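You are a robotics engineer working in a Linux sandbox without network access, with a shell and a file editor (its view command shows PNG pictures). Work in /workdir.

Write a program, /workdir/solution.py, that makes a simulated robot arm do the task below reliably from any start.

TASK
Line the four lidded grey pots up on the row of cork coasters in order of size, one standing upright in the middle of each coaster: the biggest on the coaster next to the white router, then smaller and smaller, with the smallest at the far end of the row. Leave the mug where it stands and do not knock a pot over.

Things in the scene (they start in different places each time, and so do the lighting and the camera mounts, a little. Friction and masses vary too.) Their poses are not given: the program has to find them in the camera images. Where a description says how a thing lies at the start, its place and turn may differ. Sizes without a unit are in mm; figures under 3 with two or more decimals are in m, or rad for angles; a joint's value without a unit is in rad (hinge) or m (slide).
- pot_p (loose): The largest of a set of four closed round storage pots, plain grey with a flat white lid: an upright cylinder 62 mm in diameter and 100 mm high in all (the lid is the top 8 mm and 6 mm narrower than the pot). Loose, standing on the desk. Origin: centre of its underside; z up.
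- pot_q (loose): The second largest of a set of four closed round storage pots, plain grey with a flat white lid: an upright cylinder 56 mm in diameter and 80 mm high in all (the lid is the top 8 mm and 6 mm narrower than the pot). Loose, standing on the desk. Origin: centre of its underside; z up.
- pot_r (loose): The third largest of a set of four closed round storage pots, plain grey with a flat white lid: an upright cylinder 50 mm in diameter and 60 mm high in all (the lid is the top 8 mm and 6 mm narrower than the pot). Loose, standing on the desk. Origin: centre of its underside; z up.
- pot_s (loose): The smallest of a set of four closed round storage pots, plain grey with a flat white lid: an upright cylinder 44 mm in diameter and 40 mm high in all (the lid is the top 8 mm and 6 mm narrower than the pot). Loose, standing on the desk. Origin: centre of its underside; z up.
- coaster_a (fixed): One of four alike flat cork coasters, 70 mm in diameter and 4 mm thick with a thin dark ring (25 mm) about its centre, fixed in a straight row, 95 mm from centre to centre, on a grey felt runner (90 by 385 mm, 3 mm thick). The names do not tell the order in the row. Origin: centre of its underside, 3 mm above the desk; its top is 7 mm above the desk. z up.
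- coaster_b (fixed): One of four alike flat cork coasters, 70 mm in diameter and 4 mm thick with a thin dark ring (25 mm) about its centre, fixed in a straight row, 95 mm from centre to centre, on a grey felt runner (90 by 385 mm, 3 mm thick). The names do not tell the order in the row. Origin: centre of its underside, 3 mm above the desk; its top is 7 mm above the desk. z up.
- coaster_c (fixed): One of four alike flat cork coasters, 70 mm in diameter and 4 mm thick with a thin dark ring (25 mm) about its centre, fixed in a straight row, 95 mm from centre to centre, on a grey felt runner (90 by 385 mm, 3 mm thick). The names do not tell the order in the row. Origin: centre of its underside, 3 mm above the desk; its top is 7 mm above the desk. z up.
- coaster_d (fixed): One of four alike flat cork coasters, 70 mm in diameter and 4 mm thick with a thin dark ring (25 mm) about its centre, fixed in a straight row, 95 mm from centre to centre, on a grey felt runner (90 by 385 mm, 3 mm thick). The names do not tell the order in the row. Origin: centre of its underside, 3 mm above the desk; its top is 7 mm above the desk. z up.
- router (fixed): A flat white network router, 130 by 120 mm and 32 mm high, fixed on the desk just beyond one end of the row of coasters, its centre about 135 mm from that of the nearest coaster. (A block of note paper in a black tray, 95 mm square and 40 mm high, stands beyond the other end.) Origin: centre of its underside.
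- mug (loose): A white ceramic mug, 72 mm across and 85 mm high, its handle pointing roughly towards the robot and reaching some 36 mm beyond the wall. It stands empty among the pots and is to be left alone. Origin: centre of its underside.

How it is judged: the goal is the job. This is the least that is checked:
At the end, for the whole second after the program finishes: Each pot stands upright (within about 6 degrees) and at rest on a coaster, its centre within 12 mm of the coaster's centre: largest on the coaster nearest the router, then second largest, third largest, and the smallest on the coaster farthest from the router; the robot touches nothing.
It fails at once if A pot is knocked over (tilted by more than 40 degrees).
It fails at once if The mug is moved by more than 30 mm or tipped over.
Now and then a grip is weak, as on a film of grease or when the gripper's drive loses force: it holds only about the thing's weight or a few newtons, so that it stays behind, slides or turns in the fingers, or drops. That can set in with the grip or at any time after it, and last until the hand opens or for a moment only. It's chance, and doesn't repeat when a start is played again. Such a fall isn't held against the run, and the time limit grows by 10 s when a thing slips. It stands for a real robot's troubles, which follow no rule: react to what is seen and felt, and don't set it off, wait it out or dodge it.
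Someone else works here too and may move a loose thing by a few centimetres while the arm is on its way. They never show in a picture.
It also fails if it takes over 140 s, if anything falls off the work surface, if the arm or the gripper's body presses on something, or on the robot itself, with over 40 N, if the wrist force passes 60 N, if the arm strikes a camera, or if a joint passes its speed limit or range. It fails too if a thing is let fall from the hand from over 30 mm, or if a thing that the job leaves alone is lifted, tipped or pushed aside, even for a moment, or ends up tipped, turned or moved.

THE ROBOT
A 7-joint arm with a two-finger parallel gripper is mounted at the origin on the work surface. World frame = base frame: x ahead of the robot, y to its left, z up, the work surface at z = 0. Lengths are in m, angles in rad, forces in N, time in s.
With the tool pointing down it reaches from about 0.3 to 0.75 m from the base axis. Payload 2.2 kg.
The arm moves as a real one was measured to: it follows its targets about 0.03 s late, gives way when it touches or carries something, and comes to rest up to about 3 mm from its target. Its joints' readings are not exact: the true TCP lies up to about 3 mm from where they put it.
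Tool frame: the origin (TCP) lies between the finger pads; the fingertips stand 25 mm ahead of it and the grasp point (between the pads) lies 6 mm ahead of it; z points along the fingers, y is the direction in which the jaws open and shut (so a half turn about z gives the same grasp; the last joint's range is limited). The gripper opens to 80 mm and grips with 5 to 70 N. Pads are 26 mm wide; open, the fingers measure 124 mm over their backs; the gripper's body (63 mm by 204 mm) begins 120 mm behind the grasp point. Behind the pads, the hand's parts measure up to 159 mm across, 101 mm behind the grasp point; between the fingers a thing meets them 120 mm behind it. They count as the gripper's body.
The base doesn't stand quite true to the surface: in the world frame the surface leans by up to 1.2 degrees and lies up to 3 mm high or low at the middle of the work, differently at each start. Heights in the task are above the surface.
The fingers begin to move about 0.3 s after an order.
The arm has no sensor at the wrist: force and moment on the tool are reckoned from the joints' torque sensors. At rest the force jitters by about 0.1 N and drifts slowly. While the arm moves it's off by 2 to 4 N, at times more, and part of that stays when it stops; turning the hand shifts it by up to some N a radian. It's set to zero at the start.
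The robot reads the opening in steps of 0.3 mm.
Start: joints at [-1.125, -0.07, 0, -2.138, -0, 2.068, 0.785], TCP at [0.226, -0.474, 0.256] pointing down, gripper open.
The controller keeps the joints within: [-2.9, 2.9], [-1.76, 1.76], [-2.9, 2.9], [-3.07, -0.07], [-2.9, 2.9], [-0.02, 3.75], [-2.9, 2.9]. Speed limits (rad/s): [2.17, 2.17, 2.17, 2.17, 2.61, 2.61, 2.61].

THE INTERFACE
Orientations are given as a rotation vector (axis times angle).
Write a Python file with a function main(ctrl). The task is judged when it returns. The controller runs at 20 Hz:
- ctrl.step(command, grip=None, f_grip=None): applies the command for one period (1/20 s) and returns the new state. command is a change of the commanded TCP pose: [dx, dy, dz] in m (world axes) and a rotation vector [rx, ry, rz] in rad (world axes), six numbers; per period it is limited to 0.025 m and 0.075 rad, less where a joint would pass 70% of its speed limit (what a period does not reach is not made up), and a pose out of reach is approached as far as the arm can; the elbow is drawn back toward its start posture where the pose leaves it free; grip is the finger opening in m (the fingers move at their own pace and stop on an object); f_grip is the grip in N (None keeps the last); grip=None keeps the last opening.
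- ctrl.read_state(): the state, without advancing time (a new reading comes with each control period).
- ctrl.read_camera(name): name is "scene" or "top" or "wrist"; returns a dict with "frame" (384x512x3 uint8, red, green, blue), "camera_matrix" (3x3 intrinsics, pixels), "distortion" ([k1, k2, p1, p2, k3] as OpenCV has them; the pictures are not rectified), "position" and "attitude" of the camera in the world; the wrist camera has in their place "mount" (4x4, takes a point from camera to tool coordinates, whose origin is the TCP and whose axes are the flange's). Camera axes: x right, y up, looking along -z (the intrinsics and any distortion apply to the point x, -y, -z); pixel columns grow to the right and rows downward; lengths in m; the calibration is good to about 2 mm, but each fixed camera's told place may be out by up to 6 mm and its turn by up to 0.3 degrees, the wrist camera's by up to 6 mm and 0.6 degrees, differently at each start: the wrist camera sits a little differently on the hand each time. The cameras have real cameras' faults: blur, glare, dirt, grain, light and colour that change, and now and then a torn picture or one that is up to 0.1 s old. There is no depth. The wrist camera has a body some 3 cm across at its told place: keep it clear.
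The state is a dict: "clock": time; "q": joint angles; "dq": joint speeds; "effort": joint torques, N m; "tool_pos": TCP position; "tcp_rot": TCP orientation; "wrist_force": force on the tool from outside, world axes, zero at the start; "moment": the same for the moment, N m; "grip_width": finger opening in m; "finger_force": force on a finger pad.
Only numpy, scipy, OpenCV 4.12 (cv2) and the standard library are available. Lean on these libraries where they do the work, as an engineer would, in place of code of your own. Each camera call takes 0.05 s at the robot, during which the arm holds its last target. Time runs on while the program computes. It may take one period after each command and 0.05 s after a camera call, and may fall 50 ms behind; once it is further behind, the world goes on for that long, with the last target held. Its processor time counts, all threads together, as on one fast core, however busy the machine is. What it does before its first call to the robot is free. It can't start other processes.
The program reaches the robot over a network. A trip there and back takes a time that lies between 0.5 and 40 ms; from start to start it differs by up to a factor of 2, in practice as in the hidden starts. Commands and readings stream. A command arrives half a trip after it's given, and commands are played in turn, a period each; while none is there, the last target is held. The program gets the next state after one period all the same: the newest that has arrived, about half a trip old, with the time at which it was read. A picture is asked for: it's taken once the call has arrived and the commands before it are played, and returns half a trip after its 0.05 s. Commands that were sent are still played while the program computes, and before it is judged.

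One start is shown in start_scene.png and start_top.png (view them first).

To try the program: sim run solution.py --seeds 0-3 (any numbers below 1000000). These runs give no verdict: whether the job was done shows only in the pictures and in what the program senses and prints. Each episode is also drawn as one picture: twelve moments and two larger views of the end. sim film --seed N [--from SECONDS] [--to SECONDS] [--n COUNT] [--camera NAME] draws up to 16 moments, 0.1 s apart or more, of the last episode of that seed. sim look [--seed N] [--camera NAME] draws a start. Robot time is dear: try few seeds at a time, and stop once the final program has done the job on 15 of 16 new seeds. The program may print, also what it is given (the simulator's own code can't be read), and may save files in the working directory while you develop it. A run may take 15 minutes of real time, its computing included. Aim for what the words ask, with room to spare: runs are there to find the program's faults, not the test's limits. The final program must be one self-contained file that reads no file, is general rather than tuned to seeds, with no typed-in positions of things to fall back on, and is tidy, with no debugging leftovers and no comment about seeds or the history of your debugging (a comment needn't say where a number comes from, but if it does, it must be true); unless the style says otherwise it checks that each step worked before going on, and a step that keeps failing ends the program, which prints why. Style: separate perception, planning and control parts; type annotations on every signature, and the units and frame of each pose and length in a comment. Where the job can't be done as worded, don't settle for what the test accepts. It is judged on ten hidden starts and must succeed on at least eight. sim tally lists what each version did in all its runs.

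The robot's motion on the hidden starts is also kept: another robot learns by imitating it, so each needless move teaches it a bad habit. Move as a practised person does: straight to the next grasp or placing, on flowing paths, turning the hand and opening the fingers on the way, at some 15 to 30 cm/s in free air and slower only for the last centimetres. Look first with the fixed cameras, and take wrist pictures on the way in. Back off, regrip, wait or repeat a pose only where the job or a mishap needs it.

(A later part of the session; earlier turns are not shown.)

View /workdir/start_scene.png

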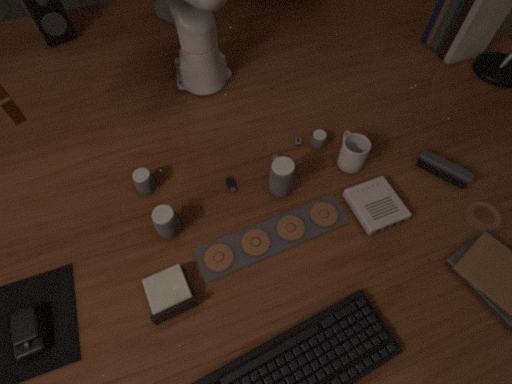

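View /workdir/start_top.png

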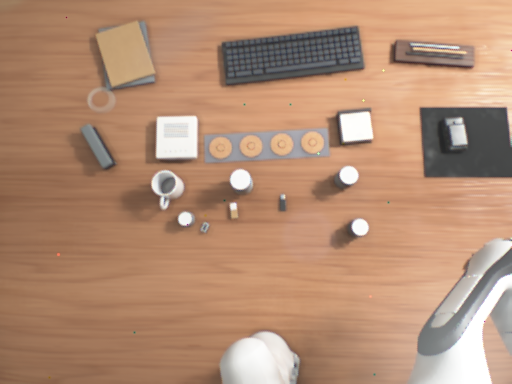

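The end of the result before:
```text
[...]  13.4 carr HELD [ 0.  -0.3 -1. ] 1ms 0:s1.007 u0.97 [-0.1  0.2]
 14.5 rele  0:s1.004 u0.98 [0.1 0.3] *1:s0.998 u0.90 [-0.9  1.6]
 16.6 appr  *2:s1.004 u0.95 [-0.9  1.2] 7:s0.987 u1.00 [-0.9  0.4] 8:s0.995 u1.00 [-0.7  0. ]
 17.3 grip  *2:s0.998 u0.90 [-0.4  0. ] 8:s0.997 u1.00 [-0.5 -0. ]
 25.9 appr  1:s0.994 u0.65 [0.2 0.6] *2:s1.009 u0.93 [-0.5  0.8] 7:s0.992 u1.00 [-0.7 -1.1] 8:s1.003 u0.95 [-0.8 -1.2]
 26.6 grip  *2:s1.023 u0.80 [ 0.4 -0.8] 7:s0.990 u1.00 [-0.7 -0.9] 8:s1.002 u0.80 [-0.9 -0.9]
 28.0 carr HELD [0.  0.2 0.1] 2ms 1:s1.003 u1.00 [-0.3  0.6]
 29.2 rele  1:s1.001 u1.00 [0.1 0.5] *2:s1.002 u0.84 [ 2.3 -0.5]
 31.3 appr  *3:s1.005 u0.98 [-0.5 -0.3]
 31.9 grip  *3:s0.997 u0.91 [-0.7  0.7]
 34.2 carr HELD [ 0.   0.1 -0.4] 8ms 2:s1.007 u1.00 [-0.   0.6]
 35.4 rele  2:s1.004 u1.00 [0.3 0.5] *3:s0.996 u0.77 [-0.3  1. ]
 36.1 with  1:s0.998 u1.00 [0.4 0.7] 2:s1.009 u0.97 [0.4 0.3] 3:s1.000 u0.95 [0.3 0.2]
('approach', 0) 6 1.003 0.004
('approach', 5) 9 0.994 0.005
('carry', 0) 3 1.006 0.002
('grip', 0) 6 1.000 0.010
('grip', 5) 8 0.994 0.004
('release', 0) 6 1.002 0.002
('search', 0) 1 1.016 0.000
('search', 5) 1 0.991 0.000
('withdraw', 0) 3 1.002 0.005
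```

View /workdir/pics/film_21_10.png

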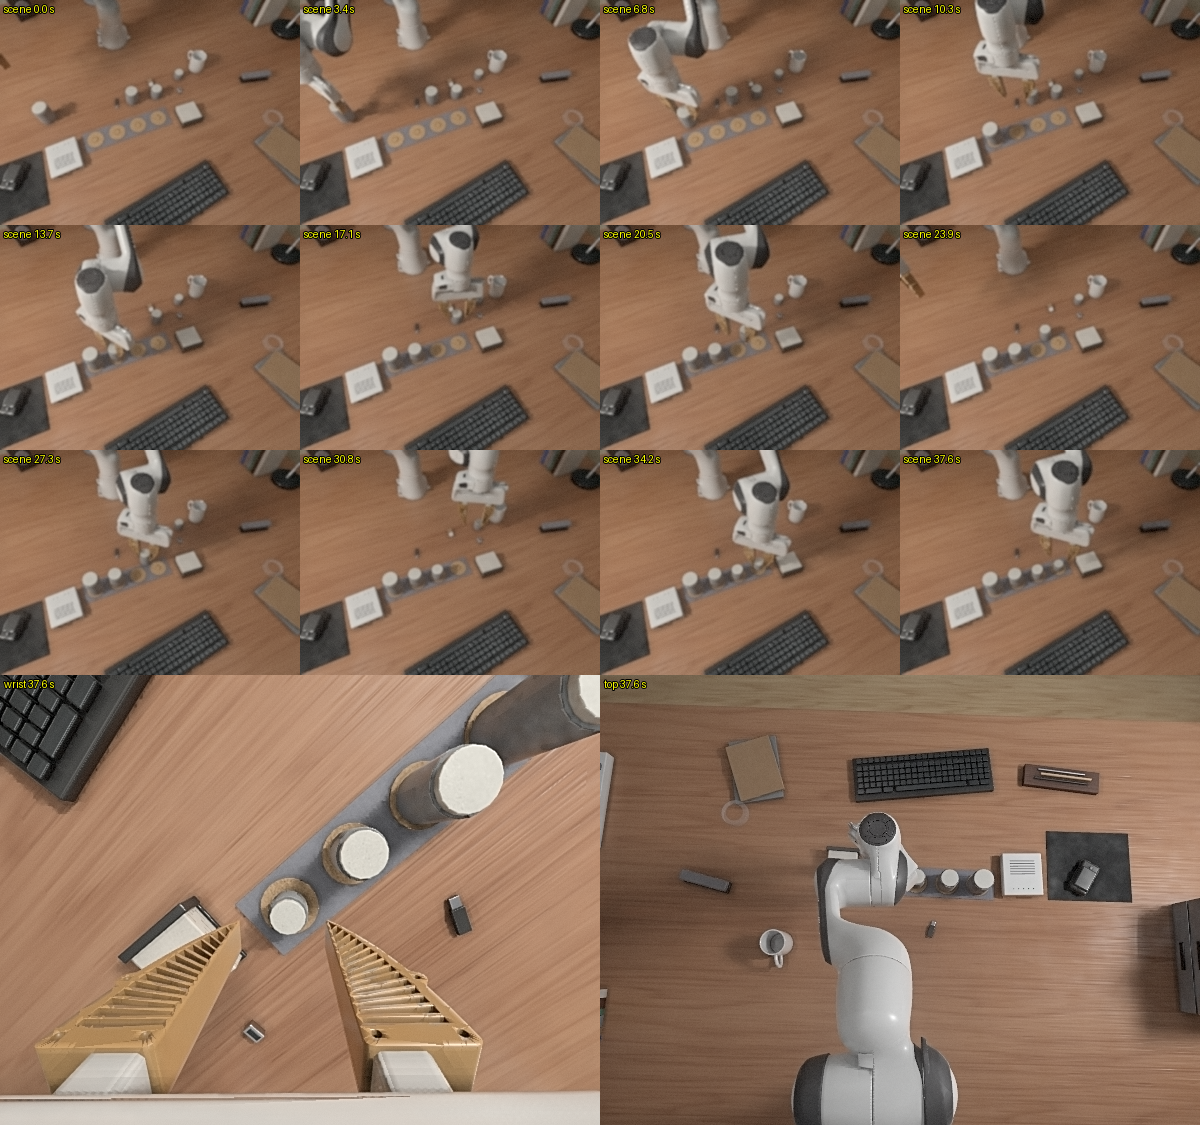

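```bash
cd /workdir; python3 - <<'E'
from ed import *
s=open('src/c_plan.py').read()
s=cut(s,"    if not leaving and np","    around = [replace",'''    way = float(np.linalg.norm(goal[:2] - start[:2]))
    if not leaving and way < 0.02 and goal[2] < start[2]:
        return veer(start, goal, start[2] - goal[2])
    levels = (start[2] + HEAD_ROOM * leaving, goal[2] + HEAD_ROOM * min(way / 0.12, 1.0))
''')
open('src/c_plan.py','w').write(s)
E
sh build.sh; cat solution.py | head -470
```

```bash
cd /workdir; sleep 1; tail -n +471 solution.py; awk 'length>100{print FNR": "length}' solution.py; python3 -m pyflakes solution.py
```

```text
"""Line four lidded pots up on a row of coasters, the biggest next to the router.

Units are m, rad, s and N throughout. Frames:
  world   the robot's base: x ahead, y left, z up
  tool    origin at the TCP, z along the fingers, y along the jaws' travel
  camera  OpenCV's: x right, y down, z along the line of sight
A "pose" is a 4x4 matrix. A "waypoint" is (x, y, z, yaw) of the TCP in the world with the
tool pointing down; yaw is the heading of the tool's x axis.
"""
from __future__ import annotations

import copy
import functools
import itertools
from collections import deque
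from dataclasses import dataclass, field, replace
from typing import Any, Callable, Iterable, Sequence

import cv2
import numpy as np
from scipy.interpolate import BSpline, CubicHermiteSpline
from scipy.spatial.transform import Rotation

Array = np.ndarray

# Sizes, m. The round things are numbered: pots 0-3 (biggest first), mug 4, coasters 5-8
# (from the router's end), so that pot k belongs on coaster COASTERS[k].
POTS, MUG, COASTERS = (0, 1, 2, 3), 4, (5, 6, 7, 8)
LOOSE, EVERYTHING = frozenset((*POTS, MUG)), frozenset((*POTS, MUG, *COASTERS))
NAMES = ("pot_p", "pot_q", "pot_r", "pot_s", "the mug")
RADIUS = np.array([0.031, 0.028, 0.025, 0.022, 0.036] + [0.035] * 4)  # of the body
RIM = RADIUS - np.array([0.0035] * 4 + [0.0005] + [0.0] * 4)  # of the circle seen on top
HEIGHT = np.array([0.100, 0.080, 0.060, 0.040, 0.085] + [0.007] * 4)  # of that circle
LID_HEIGHT = 0.008
COASTER_TOP = 0.007  # above the desk
COASTER_ALONG = 0.095 * np.array([-1.5, -0.5, 0.5, 1.5])  # from the middle of the row
END_ALONG = COASTER_ALONG[-1] + 0.135  # router or note block, from the middle of the row
ROUTER_HEIGHT, BLOCK_HEIGHT = 0.032, 0.040
RUNNER_HALF = np.array([0.1925, 0.045])  # along and across the row
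FINGERTIP = 0.025  # ahead of the TCP
FINGER_THICKNESS = 0.022
MAX_OPENING = 0.080


class JobError(Exception):
    """The job cannot go on; the message says why."""


@dataclass
class Obstacle:
    """An upright box with rounded corners; a cylinder if its half size is zero."""

    centre: Array  # world xy, m
    radius: float  # m
    top: float  # world z, m
    half: Array = field(default_factory=lambda: np.zeros(2))  # without the radius, m
    turn: float = 0.0  # rad

    def distance(self, xy: Array) -> Array:
        """Level distance (m) from world points (..., 2; m)."""
        axes = heading(self.turn + np.array([0.0, np.pi / 2]))
        outside = np.maximum(np.abs((xy - self.centre) @ axes.T) - self.half, 0.0)
        return np.hypot(outside[..., 0], outside[..., 1]) - self.radius


def make_pose(rotvec: Array, position: Array) -> Array:
    """Pose from a rotation vector (rad) and a position (m) given in the same frame."""
    pose = np.eye(4)
    pose[:3, :3] = Rotation.from_rotvec(rotvec).as_matrix()
    pose[:3, 3] = position
    return pose


def transform(pose: Array, points: Array) -> Array:
    """Points (..., 3; m) taken from the pose's own frame into its parent frame."""
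    return points @ pose[:3, :3].T + pose[:3, 3]


def heading(angle: Array | float) -> Array:
    """Unit vectors (..., 2) at the given angles (rad) from the x axis."""
    return np.stack([np.cos(angle), np.sin(angle)], axis=-1)


# ======================================================================================
# Perception: pictures -> circles -> one estimate of the things and the cameras' errors
# ======================================================================================

SURVEY_CENTRE = np.array([0.5, 0.0])  # middle of the arm's reach, world xy, m
SURVEY_HALF = (0.34, 0.60)  # half size of the searched area, world x and y, m
SURVEY_CELL = 0.002  # m
RAYS = np.linspace(0.0, 2.0 * np.pi, 72, endpoint=False)  # edge search directions, rad


@dataclass
class View:
    """An undistorted picture and where it was taken from."""

    camera: str
    white: Array  # how white each pixel is; lids stand out against wood and grey walls
    warm: Array  # red against blue; cork stands out against the felt
    matrix: Array  # intrinsics, pixels
    pose: Array  # camera in the world as told, m
    lag: Array  # camera's travel in the 0.1 s before, in case the picture is old; world, m
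    tool: Array  # pose of the tool in the world at that moment, m


@dataclass
class Circle:
    """A circle fitted to the edges in a picture."""

    centre: Array  # on the plane that was searched, in that plane's parent frame, m
    scale: float  # fitted radius over expected radius
    support: float  # share of the whole outline that lies on the fit


def make_view(shots: Sequence[dict], camera: str, tool: Array, lag: Array) -> View:
    """Merge shots from one place. tool: its pose in the world; lag: see View."""
    shot = shots[0]
    matrix = np.asarray(shot["camera_matrix"], float)
    frame = shot["frame"]
    if len(shots) == 3:  # the median drops grain and a torn picture
        a, b, c = (s["frame"] for s in shots)
        frame = np.maximum(np.minimum(a, b), np.minimum(np.maximum(a, b), c))
    if np.any(shot["distortion"]):
        frame = cv2.undistort(frame, matrix, np.asarray(shot["distortion"], float))
    red, _, blue = cv2.split(frame.astype(np.float32))
    floor = 0.25 * float(blue.mean()) + 1.0
    white = np.log(blue + floor)
    warm = np.log(red + floor) - white
    if camera == "wrist":
        pose = tool @ np.asarray(shot["mount"], float)
    else:
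        pose = make_pose(shot["attitude"], shot["position"])
    return View(camera, white, warm, matrix, pose @ np.diag([1.0, -1.0, -1.0, 1.0]), lag, tool)


def homography(view: View, camera: Array, plane: Array) -> Array:
    """Maps (x, y, 1) on a plane (m) to pixels. camera, plane: poses in one frame."""
    return view.matrix @ (np.linalg.inv(camera) @ plane)[:3, [0, 1, 3]]


def flatten(image: Array, to_pixels: Array, half: tuple[float, float], cell: float) -> Array:
    """Resample onto a plane; columns run along its x, rows along its y. half, cell: m."""
    nx, ny = (round(h / cell) for h in half)
    grid = np.array([[cell, 0.0, -nx * cell], [0.0, cell, -ny * cell], [0.0, 0.0, 1.0]])
    return cv2.warpPerspective(image, to_pixels @ grid, (2 * nx + 1, 2 * ny + 1),
                               flags=cv2.INTER_LINEAR | cv2.WARP_INVERSE_MAP,
                               borderMode=cv2.BORDER_REPLICATE)


def peak(score: Array, cell: float) -> tuple[Array, float]:
    """The highest score's place (m from the middle of a flattened map) and its value."""
    _, best, _, place = cv2.minMaxLoc(score)
    return (np.array(place) - np.array(score.shape[::-1]) // 2) * cell, best


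def disc_score(patch: Array, radius: float, cell: float) -> Array:
    """How far (up to 1) each cell is the centre of a bright disc. radius, cell: m."""
    smooth = cv2.GaussianBlur(patch, (0, 0), 1.0)
    gx, gy = cv2.Sobel(smooth, -1, 1, 0), cv2.Sobel(smooth, -1, 0, 1)
    size = cv2.magnitude(gx, gy)
    gain = 1.0 / np.sqrt(size ** 2 + (2.5 * np.median(size[::3, ::3])) ** 2 + 1e-4)
    reach = int(radius / cell) + 3
    y, x = np.mgrid[-reach:reach + 1, -reach:reach + 1].astype(np.float32)
    distance = np.hypot(x, y) + 1e-6
    ring = np.exp(-(distance - radius / cell) ** 2)
    inward = (-ring / ring.sum() / distance).astype(np.float32)
    return cv2.filter2D(gx * gain, -1, inward * x) + cv2.filter2D(gy * gain, -1, inward * y)


def edge_strength(view: View, thing: int, where: Array) -> Array:
    """How much like a thing's outline each step outward is. where: pixels (rays, steps, 2)."""
    def relative_slope(image: Array) -> Array:
        profile = cv2.remap(image, where, None, cv2.INTER_LINEAR, borderMode=cv2.BORDER_REPLICATE)
        profile = cv2.GaussianBlur(np.exp(profile), (0, 0), 1.5, sigmaY=0.7)
        return np.gradient(profile, axis=1) / profile.mean(axis=1, keepdims=True)

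    if thing in COASTERS:
        return -relative_slope(view.warm)
    whiter = relative_slope(view.white)
    if view.camera != "wrist":
        return -whiter
    # In the hand's shadow a lid may be darker than the felt, but never warmer than the wood.
    return np.maximum.reduce([-whiter, 0.5 * whiter, 0.7 * relative_slope(view.warm)])


def fit_circle(view: View, thing: int, camera: Array, plane: Array, guess: Array) -> Circle | None:
    """Fit a thing's top circle. camera, plane: poses in one frame; guess: plane xy, m."""
    to_pixels = homography(view, camera, plane)
    eye = transform(np.linalg.inv(plane), camera[:3, 3])
    pixel = float(np.linalg.norm(eye)) / view.matrix[0, 0]  # m
    step = pixel / 3
    offsets = step * np.arange(-12, 13)
    outward, rays = heading(RAYS), np.arange(len(RAYS))
    design = np.c_[outward, np.ones(len(RAYS))]
    circle = np.r_[guess, RIM[thing]]
    # On the camera's side the wall below the outline shows too and may be just as bright.
    wall = LID_HEIGHT * (outward @ (eye[:2] - guess) - RIM[thing]) / abs(eye[2]) / pixel
    trust = np.where(wall > 0.7, 0.3, 1.0)
    for tolerance in (1.5 * pixel, 0.8 * pixel):
        points = circle[:2] + outward[:, None] * (circle[2] + offsets)[None, :, None]
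        where = cv2.perspectiveTransform(points, to_pixels).astype(np.float32)
        strength = edge_strength(view, thing, where)
        at = 1 + np.argmax((strength * np.exp(-(offsets / (3 * pixel)) ** 2))[:, 1:-1], axis=1)
        before, edge, after = (strength[rays, at + k] for k in (-1, 0, 1))
        found = offsets[at] + step * np.clip(
            0.5 * (after - before) / np.maximum(2 * edge - before - after, 1e-9), -1.0, 1.0)
        inside = (where > 0) & (where < np.array(view.white.shape[::-1]) - 1)
        usable = inside.all(axis=(1, 2)) & (edge > 0.014)
        if usable.sum() < len(RAYS) / 3:
            return None
        weight = usable * trust
        for _ in range(6):
            shift = np.linalg.lstsq(design * weight[:, None], found * weight, rcond=None)[0]
            miss = (found - design @ shift) / tolerance
            weight = usable * trust / (1.0 + (1.5 * miss) ** 2)
        circle = circle + shift
    support = float(np.average(usable & (np.abs(miss) < 1.0), weights=trust))
    return Circle(transform(plane, np.r_[circle[:2], 0.0]), circle[2] / RIM[thing], support)


def best_circle(view: View, thing: int, camera: Array, plane: Array,
                guesses: Iterable[Array]) -> Circle | None:
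    """The best fit of about the right size from several guesses; arguments as for fit_circle."""
    rim_pixels = view.matrix[0, 0] * RIM[thing] / np.linalg.norm(plane[:3, 3] - camera[:3, 3])
    best = None
    for guess in guesses:
        circle = fit_circle(view, thing, camera, plane, guess)
        if circle is None or abs(circle.scale - 1.0) > 0.06 + 0.6 / rim_pixels:
            continue
        if circle.support > (best.support if best else 0.6):
            best = circle
            if best.support > 0.85:
                break
    return best


class World:
    """Kalman filter over the cameras' errors, the desk's plane and the things' places."""

    CAMERA = {"top": 0, "scene": 6, "wrist": 12}  # shift (m) and turn (rad), camera frame
    DESK = 18  # world z at SURVEY_CENTRE (m), slope along x and along y
    ROW = 21  # middle (world xy, m) and heading away from the router (rad)
    PLACES = 24  # world xy (m) of each pot's and of the mug's underside
    UNKNOWN = 0.05  # standard deviation of a place that is not yet measured, m

    def __init__(self) -> None:
        fixed, wrist = [0.0035] * 3 + [0.003] * 3, [0.0035] * 3 + [0.006] * 3
        spread = np.array(fixed + fixed + wrist + [0.002, 0.011, 0.011] + [self.UNKNOWN] * 13)
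        self.state = np.zeros(len(spread))
        self.covariance = np.diag(spread ** 2)
        self.unseen: set[int] = set()  # pots that no picture has shown since they were held
        self.wrist_checked = False  # whether a held lid has shown how the wrist camera sits
        self.handle = np.pi  # heading of the mug's handle in the world, rad
        self.fixtures: list[Obstacle] = []  # the router, the note block and other large things
        self.litter: list[Obstacle] = []  # small, low things

    def place(self, thing: int) -> Array:
        """World xy (m) of the middle of a thing's underside."""
        return self.places(self.state)[thing]

    def places(self, state: Array) -> Array:
        """World xy (m) of all round things under the given state."""
        row = state[self.ROW:self.ROW + 2] + COASTER_ALONG[:, None] * heading(state[self.ROW + 2])
        return np.vstack([state[self.PLACES:].reshape(-1, 2), row])

    def row(self) -> tuple[Array, float]:
        """The row's middle (world xy, m) and its heading away from the router (rad)."""
        return self.state[self.ROW:self.ROW + 2].copy(), float(self.state[self.ROW + 2])

    def desk(self, xy: Array) -> Array:
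        """World z (m) of the desk at world xy (..., 2; m)."""
        return self.state[self.DESK] + (xy - SURVEY_CENTRE) @ self.state[self.DESK + 1:self.ROW]

    def seats(self) -> Array:
        """Height above the desk (m) of what each thing stands on."""
        places = self.places(self.state)
        apart = np.linalg.norm(places[:, None] - places[None, COASTERS], axis=2).min(axis=1)
        return np.where((apart < 0.045) & (np.arange(len(places)) <= MUG), COASTER_TOP, 0.0)

    def rims(self, state: Array, seats: Array) -> Array:
        """World centres (m) of the circles on top of all round things."""
        places, slope = self.places(state), state[self.DESK + 1:self.ROW]
        feet = np.c_[places, state[self.DESK] + (places - SURVEY_CENTRE) @ slope]
        return feet + (HEIGHT + seats)[:, None] * np.r_[-slope, 1.0]

    def rim(self, thing: int) -> Array:
        """World centre (m) of the circle on top of a thing."""
        return self.rims(self.state, self.seats())[thing]

    def camera(self, view: View, state: Array | None = None) -> Array:
        """Corrected pose of a view's camera in the world."""
        error = (self.state if state is None else state)[self.CAMERA[view.camera]:][:6]
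        return view.pose @ make_pose(error[3:], error[:3])

    def relocate(self, thing: int, xy: Array, spread: float = UNKNOWN) -> None:
        """Start a loose thing afresh at world xy (m), known to within spread (m)."""
        part = slice(self.PLACES + 2 * thing, self.PLACES + 2 * thing + 2)
        self.state[part] = xy
        self.covariance[part, :] = self.covariance[:, part] = 0.0
        self.covariance[part, part] = spread ** 2 * np.eye(2)

    def absorb(self, view: View, circles: dict[int, Circle]) -> None:
        """Update with the circles (world frame) that were fitted in one view."""
        if not circles:
            return
        things, seats, focal = list(circles), self.seats(), view.matrix[0, 0]

        def sight(points: Array, camera: Array) -> Array:
            """Direction and log depth of world points (m) from a camera pose."""
            local = (points - camera[:3, 3]) @ camera[:3, :3]
            return np.c_[local[:, :2] / local[:, 2:], np.log(local[:, 2])]

        def expected(state: Array) -> Array:
            return sight(self.rims(state, seats)[things], self.camera(view, state)).ravel()

        seen = sight(np.array([c.centre for c in circles.values()]), self.camera(view))
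        rim_pixels = focal * RIM[things] / np.exp(seen[:, 2])
        seen[:, 2] -= np.log([c.scale for c in circles.values()])
        pixels = np.array([(0.7 if t == MUG else 0.5) / circles[t].support ** 2 for t in things])
        noise = np.diag(np.c_[pixels / focal, pixels / focal, 2 * pixels / rim_pixels].ravel() ** 2)
        jacobian = self.jacobian(expected)
        if view.camera == "wrist":  # the arm's pose is uncertain for the picture as a whole
            lag = 0.4 * view.lag @ view.pose[:3, :3]
            by_shift = jacobian[:, self.CAMERA["wrist"]:][:, :3]
            noise += by_shift @ (0.001 ** 2 * np.eye(3) + np.outer(lag, lag)) @ by_shift.T
        surprise = seen.ravel() - expected(self.state)
        inverse = np.linalg.inv(jacobian @ self.covariance @ jacobian.T + noise)
        pull = inverse @ surprise
        for k, thing in enumerate(things):
            part = slice(3 * k, 3 * k + 2)
            misfit = pull[part] @ np.linalg.solve(inverse[part, part], pull[part])  # given the rest
            if thing in LOOSE and misfit > 12.0 and circles[thing].support > 0.7:
                self.relocate(thing, self.place(thing))  # it has been moved
        self.correct(surprise, jacobian, noise)

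    def centre_between_jaws(self, view: View, lid: Array) -> None:
        """Update with the fact that a held lid (tool frame, m) is midway between the jaws."""
        local = transform(np.linalg.inv(self.camera(view)) @ view.tool, lid)

        def sideways(state: Array) -> Array:
            return transform(np.linalg.inv(view.tool) @ self.camera(view, state), local)[1:2]

        self.correct(-sideways(self.state), self.jacobian(sideways), np.array([[0.0007 ** 2]]))
        self.wrist_checked = True

    def jacobian(self, function: Callable[[Array], Array]) -> Array:
        """Derivative of a function of the state."""
        base, step = function(self.state), 1e-6
        nudged = self.state + step * np.eye(len(self.state))
        return np.array([(function(state) - base) / step for state in nudged]).T

    def correct(self, surprise: Array, jacobian: Array, noise: Array) -> None:
        """Kalman update; readings far from what was expected are trusted less."""
        spread = jacobian @ self.covariance @ jacobian.T
        inverse = np.linalg.inv(spread + noise)
        outlier = (inverse @ surprise) ** 2 / np.diag(inverse)
        noise = noise + np.diag(np.maximum(outlier / 6.0 - 1.0, 0.0) * 4.0 / np.diag(inverse))
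        gain = self.covariance @ jacobian.T @ np.linalg.inv(spread + noise)
        self.state = self.state + gain @ surprise
        self.covariance = self.covariance - gain @ jacobian @ self.covariance
        self.covariance = (self.covariance + self.covariance.T) / 2


def obstacles(world: World, without: int | None = None) -> list[Obstacle]:
    """Everything that stands tall on the desk, but for one pot."""
    rims = world.rims(world.state, world.seats())
    found = [Obstacle(world.place(t), RADIUS[t], rims[t, 2]) for t in (*POTS, MUG) if t != without]
    handle = world.place(MUG) + 0.052 * heading(world.handle)
    return found + [Obstacle(handle, 0.024, rims[MUG, 2])] + world.fixtures


def level_plane(world: World, xy: Array, height: float, turn: float = 0.0) -> Array:
    """Pose (world) of a level plane at xy (m), height (m) above the desk, turned (rad)."""
    return make_pose(np.array([0.0, 0.0, turn]), np.r_[xy, world.desk(xy) + height])


def thing_score(view: View, thing: int, to_pixels: Array, half: tuple[float, float],
                cell: float) -> Array:
    """Map of how well a thing's top circle fits each place on a plane. half, cell: m."""
    patch = flatten(view.warm if thing in COASTERS else view.white, to_pixels, half, cell)
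    score = disc_score(patch, RIM[thing], cell)
    if thing == MUG:  # a bright rim round a darker hollow
        score = 0.6 * (score - disc_score(patch, RIM[thing] - 0.008, cell))
    return score


def survey_score(world: World, views: Sequence[View], thing: int) -> Array:
    """thing_score over the whole reach, averaged over views that may disagree a little."""
    plane = level_plane(world, SURVEY_CENTRE, HEIGHT[thing])
    first, *others = (thing_score(view, thing, homography(view, world.camera(view), plane),
                                  SURVEY_HALF, SURVEY_CELL) for view in views)
    slack = cv2.getStructuringElement(cv2.MORPH_ELLIPSE, (15, 15))
    return (first + sum(cv2.dilate(score, slack) for score in others)) / len(views)


def find_row(world: World, views: Sequence[View]) -> None:
    """Find the coasters and which end the router is at."""
    score = survey_score(world, views, COASTERS[0])
    padded = np.pad(score, round(COASTER_ALONG[-1] / SURVEY_CELL) + 1)
    pad = (padded.shape[0] - score.shape[0]) // 2
    candidates = []
    for angle in np.radians(np.arange(0.0, 180.0, 1.0)):
        shifts = pad + np.round(COASTER_ALONG[:, None] * heading(angle) / SURVEY_CELL).astype(int)
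        total = sum(padded[y:y + score.shape[0], x:x + score.shape[1]] for x, y in shifts)
        candidates.append((*peak(total, SURVEY_CELL), angle))
    middle, best, angle = max(candidates, key=lambda candidate: candidate[1])
    if best < 4 * 0.4:
        raise JobError("the row of coasters is not to be seen")
    middle = middle + SURVEY_CENTRE
    ends = [middle + along * heading(angle) for along in (-END_ALONG, END_ALONG)]
    routers = [find_square(world, views, end, angle, ROUTER_HEIGHT, 0.0625) for end in ends]
    side = int(routers[1][1] > routers[0][1])
    if routers[side][1] < routers[1 - side][1] + 0.1:
        raise JobError("it is not clear at which end the router stands")
    world.state[World.ROW:World.PLACES] = np.r_[middle, angle + side * np.pi]
    block, _ = find_square(world, views, ends[1 - side], angle, BLOCK_HEIGHT, 0.043)
    world.fixtures = [Obstacle(xy, 0.0, world.desk(xy) + height, np.full(2, half), angle)
                      for xy, half, height in ((routers[side][0], 0.067, ROUTER_HEIGHT),
                                               (block, 0.052, BLOCK_HEIGHT))]


def find_square(world: World, views: Sequence[View], xy: Array, angle: float, height: float,
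                half: float) -> tuple[Array, float]:
    """World xy (m) of a white square near xy, and the contrast of its weakest side.

    The square is turned by angle (rad), lies height above the desk and is 2 * half wide (m).
    """
    cell = 0.004
    plane = level_plane(world, xy, height, angle)
    y, x = np.mgrid[-20:21, -20:21] * cell  # from the square's middle, m
    inside, outside = ((np.abs(x - half - out) < 0.006) & (np.abs(y) < 0.8 * half)
                       for out in (-0.010, 0.012))
    side = (inside / inside.sum() - outside / outside.sum()).astype(np.float32)
    patch = sum(flatten(view.white, homography(view, world.camera(view), plane), (0.14, 0.14), cell)
                for view in views) / len(views)
    contrasts = [cv2.matchTemplate(patch, np.rot90(side, k).copy(), cv2.TM_CCORR) for k in range(4)]
    centre, contrast = peak(np.min(contrasts, axis=0), cell)
    return transform(plane, np.r_[centre, 0.0])[:2], contrast


def find_loose(world: World, views: Sequence[View]) -> None:
    """Find the mug and the pots anywhere in reach, and tell the pots apart."""
    scores = {thing: survey_score(world, views, thing) for thing in (*POTS, MUG)}
    middle = np.array(scores[MUG].shape[::-1]) // 2
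    lids = []
    for kinds in [(MUG,)] + [POTS] * len(POTS):
        xy, best, kind = max(((*peak(scores[k], SURVEY_CELL), k) for k in kinds),
                             key=lambda candidate: candidate[1])
        if best < (0.55 if kind == MUG else 0.7):
            raise JobError(f"{'the mug' if kind == MUG else 'a pot'} is not to be seen upright")
        taken = tuple(int(v) for v in middle + np.round(xy / SURVEY_CELL))
        for score in scores.values():
            cv2.circle(score, taken, round(0.045 / SURVEY_CELL), 0.0, -1)
        if kind == MUG:
            world.relocate(MUG, SURVEY_CENTRE + xy)
        else:
            lids.append(measure_lid(world, views, SURVEY_CENTRE + xy, kind))
    for pot, (xy, _) in zip(POTS, sorted(lids, key=lambda lid: -lid[1])):
        world.relocate(pot, xy)


def measure_lid(world: World, views: Sequence[View], xy: Array, kind: int) -> tuple[Array, float]:
    """A lid's world xy and its pot's height (m), given a rough xy and a likely pot."""
    plane = level_plane(world, xy, HEIGHT[kind])
    normals, anchors, radii = [], [], []
    for view in views:
        camera, half = world.camera(view), (0.06, 0.06)
        score = thing_score(view, kind, homography(view, camera, plane), half, SURVEY_CELL)
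        guess, _ = peak(score[18:-18, 18:-18], SURVEY_CELL)
```

```text
        circle = fit_circle(view, kind, camera, plane, guess)
        if circle is None:
            return xy, float(HEIGHT[kind])
        ray = circle.centre - camera[:3, 3]
        normals.append(np.eye(3) - np.outer(ray, ray) / (ray @ ray))
        anchors.append(normals[-1] @ camera[:3, 3])
        radii.append(circle.scale * RIM[kind])
    centre = np.linalg.solve(sum(normals), sum(anchors))
    by_radius = np.polyval(np.polyfit(RIM[:MUG], HEIGHT[:MUG], 1), np.mean(radii))
    return centre[:2], float(0.7 * (centre[2] - world.desk(xy)) + 0.3 * by_radius)


def find_handle(world: World, view: View) -> None:
    """Find the mug's handle, a narrow white spoke on the robot's side, in a view from above."""
    mug = world.place(MUG)
    angles = np.arctan2(-mug[1], -mug[0]) + np.radians(np.arange(-125.0, 126.0, 5.0))
    points = heading(angles)[:, None] * np.linspace(0.044, 0.064, 6)[:, None]
    to_pixels = homography(view, world.camera(view), level_plane(world, mug, 0.065))
    where = cv2.perspectiveTransform(points, to_pixels).astype(np.float32)
    spokes = cv2.remap(view.white, where, None, cv2.INTER_LINEAR)
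    contrast = spokes[5:-5] - np.maximum(spokes[:-10], spokes[10:])
    world.handle = float(angles[5 + np.argmax(contrast.mean(axis=1))])


def find_others(world: World, views: Sequence[View]) -> None:
    """Note whatever else lies on the desk: patches that no view shows in the wood's colour."""
    cell, plane = 0.004, level_plane(world, SURVEY_CENTRE, COASTER_TOP)
    greyness = []
    for view in views:
        camera = world.camera(view)
        warm = cv2.GaussianBlur(view.warm, (0, 0), 1.0)
        patch = flatten(warm, homography(view, camera, plane), SURVEY_HALF, cell)
        wood = cv2.medianBlur(np.clip(80 * patch + 80, 0, 255).astype(np.uint8), 31) / 80 - 1
        lids = transform(np.linalg.inv(camera), np.array([world.rim(pot) for pot in POTS]))
        pixels = (lids / lids[:, 2:]) @ view.matrix[:2].T
        grey = np.median(cv2.remap(warm, pixels[None].astype(np.float32), None, cv2.INTER_NEAREST))
        greyness.append(cv2.dilate((wood - patch) / np.maximum(wood - grey, 0.15), np.ones((2, 2))))
    mask = np.min(greyness, axis=0) > 0.4
    corner = SURVEY_CENTRE - cell * (np.array(mask.shape[::-1]) // 2)
    middle, turn = world.row()
    rows, columns = np.nonzero(mask)
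    points = corner + cell * np.c_[columns, rows]
    known = obstacles(world) + [Obstacle(middle, 0.0, 0.0, RUNNER_HALF, turn)]
    mask[rows, columns] = np.min([thing.distance(points) for thing in known], axis=0) > 0.016
    for outline in cv2.findContours(mask.astype(np.uint8), cv2.RETR_EXTERNAL, cv2.CHAIN_APPROX_NONE)[0]:
        centre, size, degrees = cv2.minAreaRect(outline)
        xy, half = corner + cell * np.array(centre), cell * np.array(size) / 2
        if cv2.contourArea(outline) >= 4:
            kind, height = (world.fixtures, 0.06) if half.max() > 0.04 else (world.litter, 0.015)
            kind.append(Obstacle(xy, 0.008, world.desk(xy) + height, half, np.radians(degrees)))


def find_near(world: World, view: View, thing: int, reach: float) -> Circle | None:
    """A thing's top circle (world) within reach (m) of where it is believed to be."""
    camera, rims = world.camera(view), world.rims(world.state, world.seats())
    local = transform(np.linalg.inv(camera), rims[thing])
    if local[2] < 0.08:
        return None
    pixel = view.matrix[:2] @ local / local[2]
    size, slack = np.array(view.white.shape[::-1]), view.matrix[0, 0] * reach / local[2] / 2
    if np.any(pixel < -slack) or np.any(pixel > size + slack):
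        return None
    plane, cell = make_pose(np.zeros(3), rims[thing]), 0.0015
    half = reach + RIM[thing] + 4 * cell
    score = thing_score(view, thing, homography(view, camera, plane), (half, half), cell)
    middle = score.shape[0] // 2
    allowed = cv2.circle(np.zeros_like(score), (middle, middle), round(reach / cell), 1.0, -1)
    if thing not in COASTERS:
        for other in LOOSE - {thing}:  # where they appear on this plane is taken
            ray = rims[other] - camera[:3, 3]
            xy = (camera[:3, 3] + ray * (rims[thing, 2] - camera[2, 3]) / ray[2] - rims[thing])[:2]
            taken = tuple(int(v) for v in np.clip(middle + xy / cell, -1e4, 1e4))
            cv2.circle(allowed, taken, round(0.02 / cell), 0.0, -1)
    guess, best = peak(score * allowed, cell)
    guesses = [guess] if best > 0.35 else []
    if view.camera == "wrist" and best > 0.15:  # a shadow may have misled the search
        guesses.append(np.zeros(2))
    return best_circle(view, thing, camera, plane, guesses)


def track(world: World, view: View, things: Iterable[int], reach: float = 0.08) -> set[int]:
    """Update things from a view, seeking moved ones within reach (m); returns those seen."""
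    covered = {c for c in COASTERS for pot in POTS
               if np.linalg.norm(world.place(pot) - world.place(c)) < 0.05}
    circles = {}
    for thing in set(things) - covered:
        circle = find_near(world, view, thing, 0.02)
        support = circle.support if circle else 0.0
        if support < 0.8 and thing in LOOSE:
            farther = find_near(world, view, thing, reach)
            needed = 0.8 if view.camera == "wrist" or thing == MUG else 0.9
            if farther and farther.support > max(support, needed):
                circle = farther
        if circle is not None:
            circles[thing] = circle
    world.absorb(view, circles)
    world.unseen -= set(circles)
    return set(circles)


def measure_held(world: World, view: View, pot: int, lid: Array) -> Array | None:
    """Centre of the held pot's lid, which may have slid on from lid (both: tool frame, m)."""
    camera = np.linalg.inv(view.tool) @ world.camera(view)
    circles = []
    for slide in np.arange(0.0, 0.031, 0.005):
        plane = make_pose(np.zeros(3), lid + [0.0, 0.0, slide])
        guesses = [np.array([0.0, side]) for side in (0.0, -0.003, 0.003)]
        if circle := best_circle(view, pot, camera, plane, guesses):
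            circles.append(circle)
            if circle.support > 0.75:
                break
    if not circles:
        return None
    ray = max(circles, key=lambda circle: circle.support).centre - camera[:3, 3]
    return camera[:3, 3] + ray * (lid[0] - camera[0, 3]) / ray[0]


# ======================================================================================
# Planning: order of the pots, turn of the hand, paths and their timing
# ======================================================================================

PERIOD = 0.05  # s
TRAVEL_SPEED, CARRY_SPEED, GATE_SPEED, TOUCH_SPEED = 0.28, 0.22, 0.06, 0.025  # m/s
ACCELERATION = 0.7  # m/s^2
TURN_LEVER = 0.22  # m of path that a turn of 1 rad counts as
GRIP_DEPTH = 0.022  # of the fingertips below a pot's shoulder, m
LOWEST_TIP = 0.015  # fingertips above the desk, clear of the small things on it, m
CARRY_HEIGHT = 0.040  # of a carried pot's underside above the desk, m
GATE_HEIGHT = 0.025  # of the fingertips above the lid at the last look, m
SIDE_ROOM, HEAD_ROOM = 0.030, 0.020  # wanted beside or above an obstacle, m
BERTH = 0.035  # more room beside loose things where it comes cheap, as they may be moved, m
SLIDE_ROOM = 0.015  # more head room under a pot, which may slide down in the fingers, m


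@dataclass
class Hand:
    """The shape that has to pass the obstacles."""

    opening: float  # m
    load_radius: float = 0.0  # of the held pot, m
    load_depth: float = 0.0  # of the held pot's underside below the TCP, m


def room(waypoints: Array, hand: Hand, around: Sequence[Obstacle]) -> Array:
    """Clearance at waypoints (..., 4) as a share of the wanted one; at most 1."""
    xy, z = waypoints[..., :2], waypoints[..., 2]
    finger = (hand.opening + FINGER_THICKNESS) / 2 * heading(waypoints[..., 3] + np.pi / 2)
    parts = [(xy + side * finger, 0.015, z - FINGERTIP) for side in (-1.0, 1.0)]
    if hand.load_radius:
        parts.append((xy, hand.load_radius, z - hand.load_depth - SLIDE_ROOM))
    least = np.ones(z.shape)
    for obstacle, (centre, radius, bottom) in itertools.product(around, parts):
        beside = (obstacle.distance(centre) - radius) / SIDE_ROOM
        least = np.minimum(least, np.maximum(beside, (bottom - obstacle.top) / HEAD_ROOM))
    return least


def choose_yaw(position: Array, hand: Hand, around: Sequence[Obstacle], yaw: float) -> float:
    """Yaw (rad) near the given one that leaves the fingers room with the TCP there (world, m)."""
    twist = np.radians(np.arange(-90.0, 91.0, 5.0))  # keeps the last joint well within range
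    yaws = np.arctan2(position[1], position[0]) + twist
    tight = 1.0 - room(np.c_[np.tile(position, (len(yaws), 1)), yaws], hand, around)
    return float(yaws[np.argmin(6.0 * tight ** 2 + 0.5 * (yaws - yaw) ** 2 + 0.25 * twist ** 2)])


def grasp_position(world: World, pot: int) -> Array:
    """World position (m) of the TCP for gripping a pot below its shoulder."""
    lid = world.rim(pot)
    tip = max(lid[2] - LID_HEIGHT - GRIP_DEPTH, world.desk(lid[:2]) + LOWEST_TIP)
    return np.r_[lid[:2], tip + FINGERTIP]


def opening_for(pot: int) -> float:
    """Opening (m) with which the fingers pass down a pot's sides."""
    return min(MAX_OPENING, 2 * RADIUS[pot] + 0.026)


def closure_for(pot: int) -> float:
    """Opening (m) to order for gripping a pot: well inside it, yet quick to undo."""
    return 2 * RADIUS[pot] - 0.020


@functools.cache
def spline_basis(samples: int) -> Array:
    """Weights (samples, 6) of the control points along a quadratic B-spline."""
    knots = np.r_[0.0, 0.0, np.linspace(0.0, 1.0, 5), 1.0, 1.0]
    return BSpline.design_matrix(np.linspace(0.0, 1.0, samples), knots, 2).toarray()


def plan_arch(start: Array, end: Array, levels: tuple[float, float], hand: Hand,
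              around: Sequence[Obstacle], shunned: Sequence[Obstacle] = ()) -> tuple[Array, float]:
    """A short, clear, smooth path between two waypoints, and its cost (m of free path).

    levels: world z (m) to which the TCP rises at least, near the start and near the end.
    A pot is rather taken round a thing than over it, so that it lands flat if it drops;
    passing over a shunned place counts as twice the way.
    """
    span = end[:2] - start[:2]
    length = max(float(np.linalg.norm(span)), 1e-6)
    left = np.array([-span[1], span[0]]) / length
    bend = min(0.07 / length, 1 / 3)  # share of the way that each end's bend takes
    shapes = [(*rises, 0.0, 0.0, bend) for rises in itertools.product(0.03 * np.arange(4), repeat=2)]
    if hand.load_radius:
        swings = (-0.13, -0.09, -0.06, -0.035, -0.015, 0.0, 0.015, 0.035, 0.06, 0.09, 0.13)
        shapes += [(0.0, 0.0, a, b, share) for a in swings for b in swings for share in (0.15, 0.3)
                   if a * b >= 0.0]
    rise0, rise1, swing0, swing1, share = np.array(shapes).T[..., None]
    along = np.array([0, 0, 0, 1, 1, 1]) + share * np.array([0, 0, 1, -1, 0, 0])
    control = start + along[..., None] * (end - start)
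    control[:, 1:-1, 2] = ((1 - along) * (levels[0] + rise0) + along * (levels[1] + rise1))[:, 1:-1]
    control[:, 2, :2] += swing0 * left
    control[:, 3, :2] += swing1 * left
    paths = spline_basis(33) @ control
    steps = np.linalg.norm(np.diff(paths[..., :3], axis=1), axis=2)
    paths = paths[:, 1:]

    def is_near(thing: Obstacle) -> bool:
        return bool(thing.distance(start[:2] + span / 2) < length / 2 + 0.12)

    tight = 1.0 - room(paths, hand, list(filter(is_near, around)))
    toll = 1.0 + 12.0 * tight ** 2
    for thing in filter(is_near, shunned):
        toll += np.clip(1.0 - (thing.distance(paths[..., :2]) - hand.load_radius) / 0.01, 0.0, 1.0)
    cost = (steps * toll).sum(axis=1) + 5.0 * np.maximum(tight.max(axis=1) - 0.55, 0.0)
    if hand.load_radius:
        cost += 3.0 * (rise0 + rise1)[:, 0]
    return spline_basis(400) @ control[np.argmin(cost)], float(cost.min())


def plan_travel(world: World, start: Array, goal: Array, leaving: bool) -> Array:
    """Path of the empty hand between two waypoints; leaving: it rises from a pot."""
    way = float(np.linalg.norm(goal[:2] - start[:2]))
    if not leaving and way < 0.02 and goal[2] < start[2]:
        return veer(start, goal, start[2] - goal[2])
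    levels = (start[2] + HEAD_ROOM * leaving, goal[2] + HEAD_ROOM * min(way / 0.12, 1.0))
    around = [replace(thing, radius=thing.radius + BERTH / 2) for thing in obstacles(world)]
    return plan_arch(start, goal, levels, Hand(MAX_OPENING), around)[0]


def seat_waypoint(world: World, pot: int, lid: Array, yaw: float) -> Array:
    """Waypoint at which a pot held with its lid's centre there (tool, m) is on its coaster."""
    centre = world.rim(COASTERS[pot])
    return np.r_[centre[:2] - lid[0] * heading(yaw), centre[2] + HEIGHT[pot] + lid[2], yaw]


def plan_carry(world: World, pot: int, origin: Array, lid: Array) -> tuple[Array, float]:
    """Path from the grasp waypoint to just above the coaster, and its cost. lid: tool, m.

    It starts straight up, so that a pot that stays behind is not dragged over.
    """
    around = obstacles(world, pot)
    yaw = choose_yaw(seat_waypoint(world, pot, lid, 0.0)[:3], Hand(opening_for(pot)), around,
                     origin[3])
    seat = seat_waypoint(world, pot, lid, yaw)
    levels = (origin[2] + CARRY_HEIGHT, seat[2] + CARRY_HEIGHT - COASTER_TOP / 2)
    hand = Hand(2 * RADIUS[pot], RADIUS[pot], HEIGHT[pot] + lid[2])
    berths = [Obstacle(world.place(thing), RADIUS[thing] + BERTH, 0.0)
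              for thing in LOOSE - {pot} if not world.seats()[thing]]
    arch, cost = plan_arch(raised(origin, GRIP_DEPTH), raised(seat, GRIP_DEPTH), levels, hand,
                           around, world.litter + berths)
    return np.vstack([origin, arch]), cost


def is_free(world: World, pot: int) -> bool:
    """Whether nothing else stands in the way on a pot's coaster."""
    centre = world.place(COASTERS[pot])
    return all(thing.distance(centre) > RADIUS[pot] + 0.005 for thing in obstacles(world, pot))


def choose_pot(world: World, start: Array, pots: Sequence[int]) -> int:
    """First pot of the order with the shortest, least hindered ways from world xy (m)."""
    @functools.cache
    def carrying(pot: int, done: frozenset[int]) -> float:
        future = copy.deepcopy(world)
        for other in done:
            future.relocate(other, world.place(COASTERS[other]))
        if not is_free(future, pot):
            return 100.0
        position = grasp_position(future, pot)
        lid = np.array([0.0, 0.0, position[2] - future.rim(pot)[2]])
        return plan_carry(future, pot, np.r_[position, 0.0], lid)[1]

    def cost(order: Sequence[int]) -> float:
        starts = [start] + [world.place(COASTERS[pot]) for pot in order]
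        return sum(np.linalg.norm(world.place(pot) - starts[k]) + carrying(pot, frozenset(order[:k]))
                   for k, pot in enumerate(order))

    return min(itertools.permutations(pots), key=cost)[0]
< truncated lines 289-320 >
...rise, 0.0]


# ======================================================================================
# Control: the arm's moves, and the job as a chain of checked steps
# ======================================================================================

GRIP_FORCE = 30.0  # N
SQUEEZE = 0.003  # by which the opening reads less than a firmly held pot's width, m
BUMP_FORCE, TOUCH_FORCE = 10.0, 4.0  # upward, N
EXPOSURE = 0.05  # a picture is this much older than the state that follows it, s
CENTRED = 0.007  # a pot farther than this from its coaster's centre is set again, m
ATTEMPTS = 5  # per pot


class Mishap(Exception):
    """A step did not work; the job looks again and goes on."""


class Arm:
    """Streams waypoints to the controller and takes pictures."""

    def __init__(self, ctrl: Any) -> None:
        self.ctrl = ctrl
        self.state = ctrl.read_state()
        tool = self.tool()
        self.target = np.r_[tool[:3, 3], np.arctan2(tool[1, 0], tool[0, 0])]  # waypoint
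        self.velocity = np.zeros(4)  # of the target, per s
        self.forces = deque([0.0], maxlen=7)  # the latest upward forces on the tool, N
        self.order = MAX_OPENING  # the opening that is sent with each step, m

    def tool(self) -> Array:
        """Measured pose of the tool in the world."""
        return make_pose(self.state["tcp_rot"], self.state["tool_pos"])

    def speed(self) -> float:
        """Speed of the target, m/s."""
        return float(np.linalg.norm(self.velocity[:3]))

    def opening(self) -> float:
        """Measured opening of the fingers, m."""
        return float(self.state["grip_width"])

    def grip_force(self) -> float:
        """Force on a finger pad, N."""
        return float(self.state["finger_force"])

    def guard(self, force: float) -> Callable[[], bool]:
        """A test of whether the upward force on the tool is force (N) above its level now."""
        limit = float(np.median(self.forces)) + force
        return lambda: self.forces[-1] > limit

    def step(self, waypoint: Array) -> None:
        """Head for a waypoint for one period."""
        change = waypoint - self.target
        self.state = self.ctrl.step(np.r_[change[:3], 0.0, 0.0, change[3]], self.order, GRIP_FORCE)
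        self.target, self.velocity = waypoint.copy(), change / PERIOD
        self.forces.append(float(self.state["wrist_force"][2]))

    def follow(self, waypoints: Array, stop: Callable[[], bool] = lambda: False) -> bool:
        """Play one waypoint per period; False if stop cut that short."""
        for waypoint in waypoints:
            self.step(waypoint)
            if stop():
                self.velocity = np.zeros(4)
                return False
        return True

    def brake(self) -> None:
        """Come to rest along the present direction."""
        velocity = self.velocity
        for share in np.linspace(1.0, 0.0, int(self.speed() / (2 * ACCELERATION * PERIOD)) + 2)[1:]:
            self.step(self.target + share * velocity * PERIOD)

    def wait(self, done: Callable[[], bool], timeout: float) -> bool:
        """Stay put until done; False if timeout (s) passes first."""
        deadline = self.state["clock"] + timeout
        while not done():
            if self.state["clock"] > deadline:
                return False
            self.step(self.target)
        return True

    def look(self, camera: str, shots: int = 1) -> View:
        """Take a picture, or the median of three."""
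        before = self.state
        frames = [self.ctrl.read_camera(camera) for _ in range(shots)]
        self.state = self.ctrl.read_state()
        tool = self.tool()
        share = EXPOSURE / max(self.state["clock"] - before["clock"], EXPOSURE)
        tool[:3, 3] += share * (before["tool_pos"] - self.state["tool_pos"])
        return make_view(frames, camera, tool, 0.1 * self.velocity[:3])


class Job:
    """Takes each pot to its coaster."""

    def __init__(self, ctrl: Any) -> None:
        self.arm = Arm(ctrl)
        self.world = World()
        self.home = self.arm.target.copy()  # waypoint out of the fixed cameras' way

    def run(self) -> None:
        """Look, then move pots until all are seen in their places."""
        views = [self.arm.look(camera, 3) for camera in ("top", "scene")]
        find_row(self.world, views)
        self.survey(views)
        find_others(self.world, views)
        attempts = [0] * len(POTS)
        while pots := self.misplaced():
            pot = choose_pot(self.world, self.arm.target[:2], pots)
            attempts[pot] += 1
            if attempts[pot] > ATTEMPTS:
                raise JobError(f"{NAMES[pot]} is not in place after {ATTEMPTS} attempts")
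            if not is_free(self.world, pot):
                raise JobError(f"something stands in the way on the coaster for {NAMES[pot]}")
            try:
                self.approach(pot)
                if pot in self.misplaced():
                    self.carry(pot, self.grip(pot))
                    self.release(pot)
            except Mishap as mishap:
                print(f"{NAMES[pot]}: {mishap}")
                self.recover(pot)
            if not self.misplaced():
                self.inspect()
        for pot in POTS:
            print(f"{NAMES[pot]} stands {self.offset(pot) * 1000:.1f} mm from its coaster's centre")

    def inspect(self) -> None:
        """Take the hand away and check the whole row."""
        self.withdraw()
        for camera in ("wrist", "scene", "top"):
            track(self.world, self.arm.look(camera), POTS)
        while self.world.unseen:
            self.search(self.world.unseen.pop())

    def survey(self, views: Sequence[View]) -> None:
        """Locate all loose things afresh in the top and the scene camera's view."""
        find_loose(self.world, views)
        for view in views:
            track(self.world, view, EVERYTHING)
        find_handle(self.world, views[0])

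    def watch_others(self, pot: int) -> None:
        """Use the fingers' delay to see whether any other thing has been moved."""
        for camera in ("scene", "top"):
            track(self.world, self.arm.look(camera), LOOSE - {pot})

    def offset(self, pot: int) -> float:
        """Distance (m) of a pot from its coaster's centre."""
        return float(np.linalg.norm(self.world.place(pot) - self.world.place(COASTERS[pot])))

    def misplaced(self) -> list[int]:
        """The pots that are not in the middle of their coasters."""
        return [pot for pot in POTS if self.offset(pot) > CENTRED]

    def headroom(self) -> float:
        """Rise (m) that takes the fingertips above any pot between them."""
        tips = self.arm.target[2] - FINGERTIP
        return max([0.0] + [self.world.rim(pot)[2] + 0.004 - tips for pot in POTS
                            if np.linalg.norm(self.world.place(pot) - self.arm.target[:2]) < 0.07])

    def travel(self, goal: Array, opening: float, leave: float) -> None:
        """Take the empty hand to a waypoint; opening in m, speed on arrival in m/s."""
        arm, rise = self.arm, self.headroom()
        start = raised(arm.target, rise)
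        path = plan_travel(self.world, start, goal, rise > 0.0)
        for waypoint in schedule(np.vstack([arm.target, path]), TRAVEL_SPEED, leave=leave):
            if waypoint[2] > start[2] - 0.015:
                arm.order = opening
            arm.step(waypoint)

    def stations(self, pot: int) -> tuple[Array, Array]:
        """Waypoints of the last look above a pot and of the grasp."""
        world = self.world
        position, around = grasp_position(world, pot), obstacles(world, pot) + world.litter
        yaw = choose_yaw(position, Hand(opening_for(pot)), around, self.arm.target[3])
        gate = np.r_[position[:2], world.rim(pot)[2] + GATE_HEIGHT + FINGERTIP, yaw]
        return gate, np.r_[position, yaw]

    def approach(self, pot: int) -> None:
        """Bring the open fingers round a pot, looking at it on the way in."""
        arm, world, hand = self.arm, self.world, Hand(opening_for(pot))
        gate, grasp = self.stations(pot)
        if np.linalg.norm(grasp[:3] - arm.target[:3]) < 0.01:  # it is between them already
            arm.follow(schedule(np.array([arm.target, np.r_[grasp[:3], arm.target[3]]]), GATE_SPEED))
            return
        for _ in range(3):
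            self.travel(gate, hand.opening, GATE_SPEED)
            # The pot may have been moved, so only what is seen now counts. Until the wrist
            # camera's own error is known, the scene camera has a say as well.
            if world.wrist_checked or pot not in track(world, arm.look("scene"), {pot}):
                world.relocate(pot, world.place(pot))
            if pot not in track(world, arm.look("wrist"), EVERYTHING):
                arm.brake()
                self.search(pot)
            if pot not in self.misplaced():
                return
            gate, grasp = self.stations(pot)
            unturned, around = np.r_[grasp[:3], arm.target[3]], obstacles(world, pot)
            fits = room(unturned, hand, around) > min(0.3, room(grasp, hand, around) - 0.1)
            if fits and np.linalg.norm(gate[:2] - arm.target[:2]) < 0.014:
                break
        else:
            raise Mishap("it does not stay where it was seen")
        waypoints = schedule(veer(arm.target, unturned, GATE_HEIGHT - 0.003), 0.12, arm.speed())
        if not arm.follow(waypoints[:-3], arm.guard(BUMP_FORCE)):
            raise Mishap("the fingers came down on something")
        arm.order = closure_for(pot)  # the fingers start to move only after the arm has arrived
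        arm.follow(waypoints[-3:])

    def grip(self, pot: int) -> Array:
        """Close on the pot between the fingers; returns its lid's centre (tool frame, m)."""
        arm, world = self.arm, self.world
        arm.order = closure_for(pot)
        arm.step(arm.target)
        track(world, arm.look("wrist"), EVERYTHING)
        self.watch_others(pot)
        width = 2 * RADIUS[pot] - SQUEEZE
        arm.wait(lambda: arm.grip_force() > 0.9 * GRIP_FORCE or arm.opening() < width - 0.008, 0.8)
        lid = transform(np.linalg.inv(arm.tool()), world.rim(pot))
        if abs(arm.opening() - width) > 0.004 or abs(lid[0]) > 0.012:
            raise Mishap("the fingers did not close on its middle")
        return lid * [1.0, 0.0, 1.0]

    def lost(self, pot: int) -> bool:
        """Whether the fingers have closed further than the pot's lid would let them."""
        return self.arm.opening() < 2 * RIM[pot] - SQUEEZE - 0.002

    def check_held(self, pot: int) -> None:
        """Raise a Mishap if the pot has left the fingers."""
        if self.lost(pot):
            self.world.relocate(pot, self.arm.state["tool_pos"][:2])
            raise Mishap("it slipped out of the fingers")

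    def carry(self, pot: int, lid: Array) -> None:
        """Take the held pot (lid centre: tool frame, m) to its coaster and set it down."""
        arm, world = self.arm, self.world
        if not is_free(world, pot):
            return
        path, _ = plan_carry(world, pot, arm.target, lid)
        origin, end = path[0], path[-1]
        touched, bumped = arm.guard(TOUCH_FORCE), arm.guard(BUMP_FORCE)
        for waypoint in schedule(path, CARRY_SPEED, leave=GATE_SPEED):
            arm.step(waypoint)
            self.check_held(pot)
            if arm.grip_force() < GRIP_FORCE / 2 and waypoint[2] < origin[2] + GRIP_DEPTH - 0.005:
                print(f"{NAMES[pot]}: the grip gave way at the lift")
                arm.brake()
                arm.follow(schedule(np.array([arm.target, origin]), GATE_SPEED), touched)
                return
            if bumped() and np.linalg.norm(waypoint[:2] - end[:2]) < 0.01:  # it hangs low
                break
        view = arm.look("wrist")
        seen = measure_held(world, view, pot, lid)
        slide = 0.0
        if seen is not None:
            world.centre_between_jaws(view, seen)
            slide = max(seen[2] - lid[2], 0.0)
        world.relocate(pot, arm.target[:2])
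        track(world, view, EVERYTHING - {pot})
        self.lower(pot, seat_waypoint(world, pot, lid, arm.target[3]), slide)
        world.relocate(pot, arm.state["tool_pos"][:2] + lid[0] * heading(arm.target[3]), 0.004)

    def lower(self, pot: int, seat: Array, slide: float) -> None:
        """Lower the held pot until it is felt to stand.

        That is due at the waypoint seat, or sooner by its slide (m) down the fingers.
        """
        arm = self.arm
        above = raised(seat, min(slide + 0.005, arm.target[2] - seat[2] - 0.001))
        down = schedule(veer(arm.target, above, 0.012), GATE_SPEED, arm.speed(), TOUCH_SPEED)
        bumped = arm.guard(BUMP_FORCE)
        if arm.follow(down, lambda: self.lost(pot) or bumped()):
            down = schedule(np.array([above, raised(seat, -0.007)]), *[TOUCH_SPEED] * 3)
            touched = arm.guard(TOUCH_FORCE)
            arm.follow(down, lambda: self.lost(pot) or touched())
        self.check_held(pot)

    def release(self, pot: int) -> None:
        """Open the fingers and see where the pot stands."""
        arm = self.arm
        arm.order = opening_for(pot)
        arm.step(arm.target)
        self.watch_others(pot)
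        if not arm.wait(lambda: arm.opening() > 2 * RADIUS[pot] + 0.004, 2.0):
            raise JobError("the fingers do not open")
        self.world.unseen.add(pot)
        track(self.world, arm.look("wrist"), EVERYTHING)

    def withdraw(self, room_above: float = 0.05) -> None:
        """Lift the open hand to room_above (m) over any pot between the fingers."""
        above = raised(self.arm.target, self.headroom() + room_above)
        self.arm.follow(schedule(np.array([self.arm.target, above]), CARRY_SPEED))

    def recover(self, pot: int) -> None:
        """Open the hand, rise a little and find a pot again."""
        arm = self.arm
        arm.order = opening_for(pot)
        arm.brake()
        if self.headroom() > 0.008:  # the fingers may still be on the pot
            arm.wait(lambda: arm.opening() > 2 * RADIUS[pot] + 0.004, 2.0)
        self.withdraw(GATE_HEIGHT)
        arm.wait(lambda: arm.opening() > 2 * RADIUS[pot], 2.0)
        self.search(pot)

    def search(self, pot: int) -> None:
        """Find a pot that is not where it was expected, from here or with the arm away."""
        arm, world = self.arm, self.world
        world.relocate(pot, world.place(pot))
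        for camera in ("wrist", "scene", "top"):
            if pot in track(world, arm.look(camera), EVERYTHING, 0.12):
                return
        self.travel(self.home, MAX_OPENING, 0.0)
        self.survey([arm.look(camera, 3) for camera in ("top", "scene")])


def main(ctrl: Any) -> None:
    """Do the job, or print why it could not be done."""
    try:
        Job(ctrl).run()
    except JobError as error:
        print(f"Stopped: {error}.")
515: 104
672: 101
755: 101
976: 101
```

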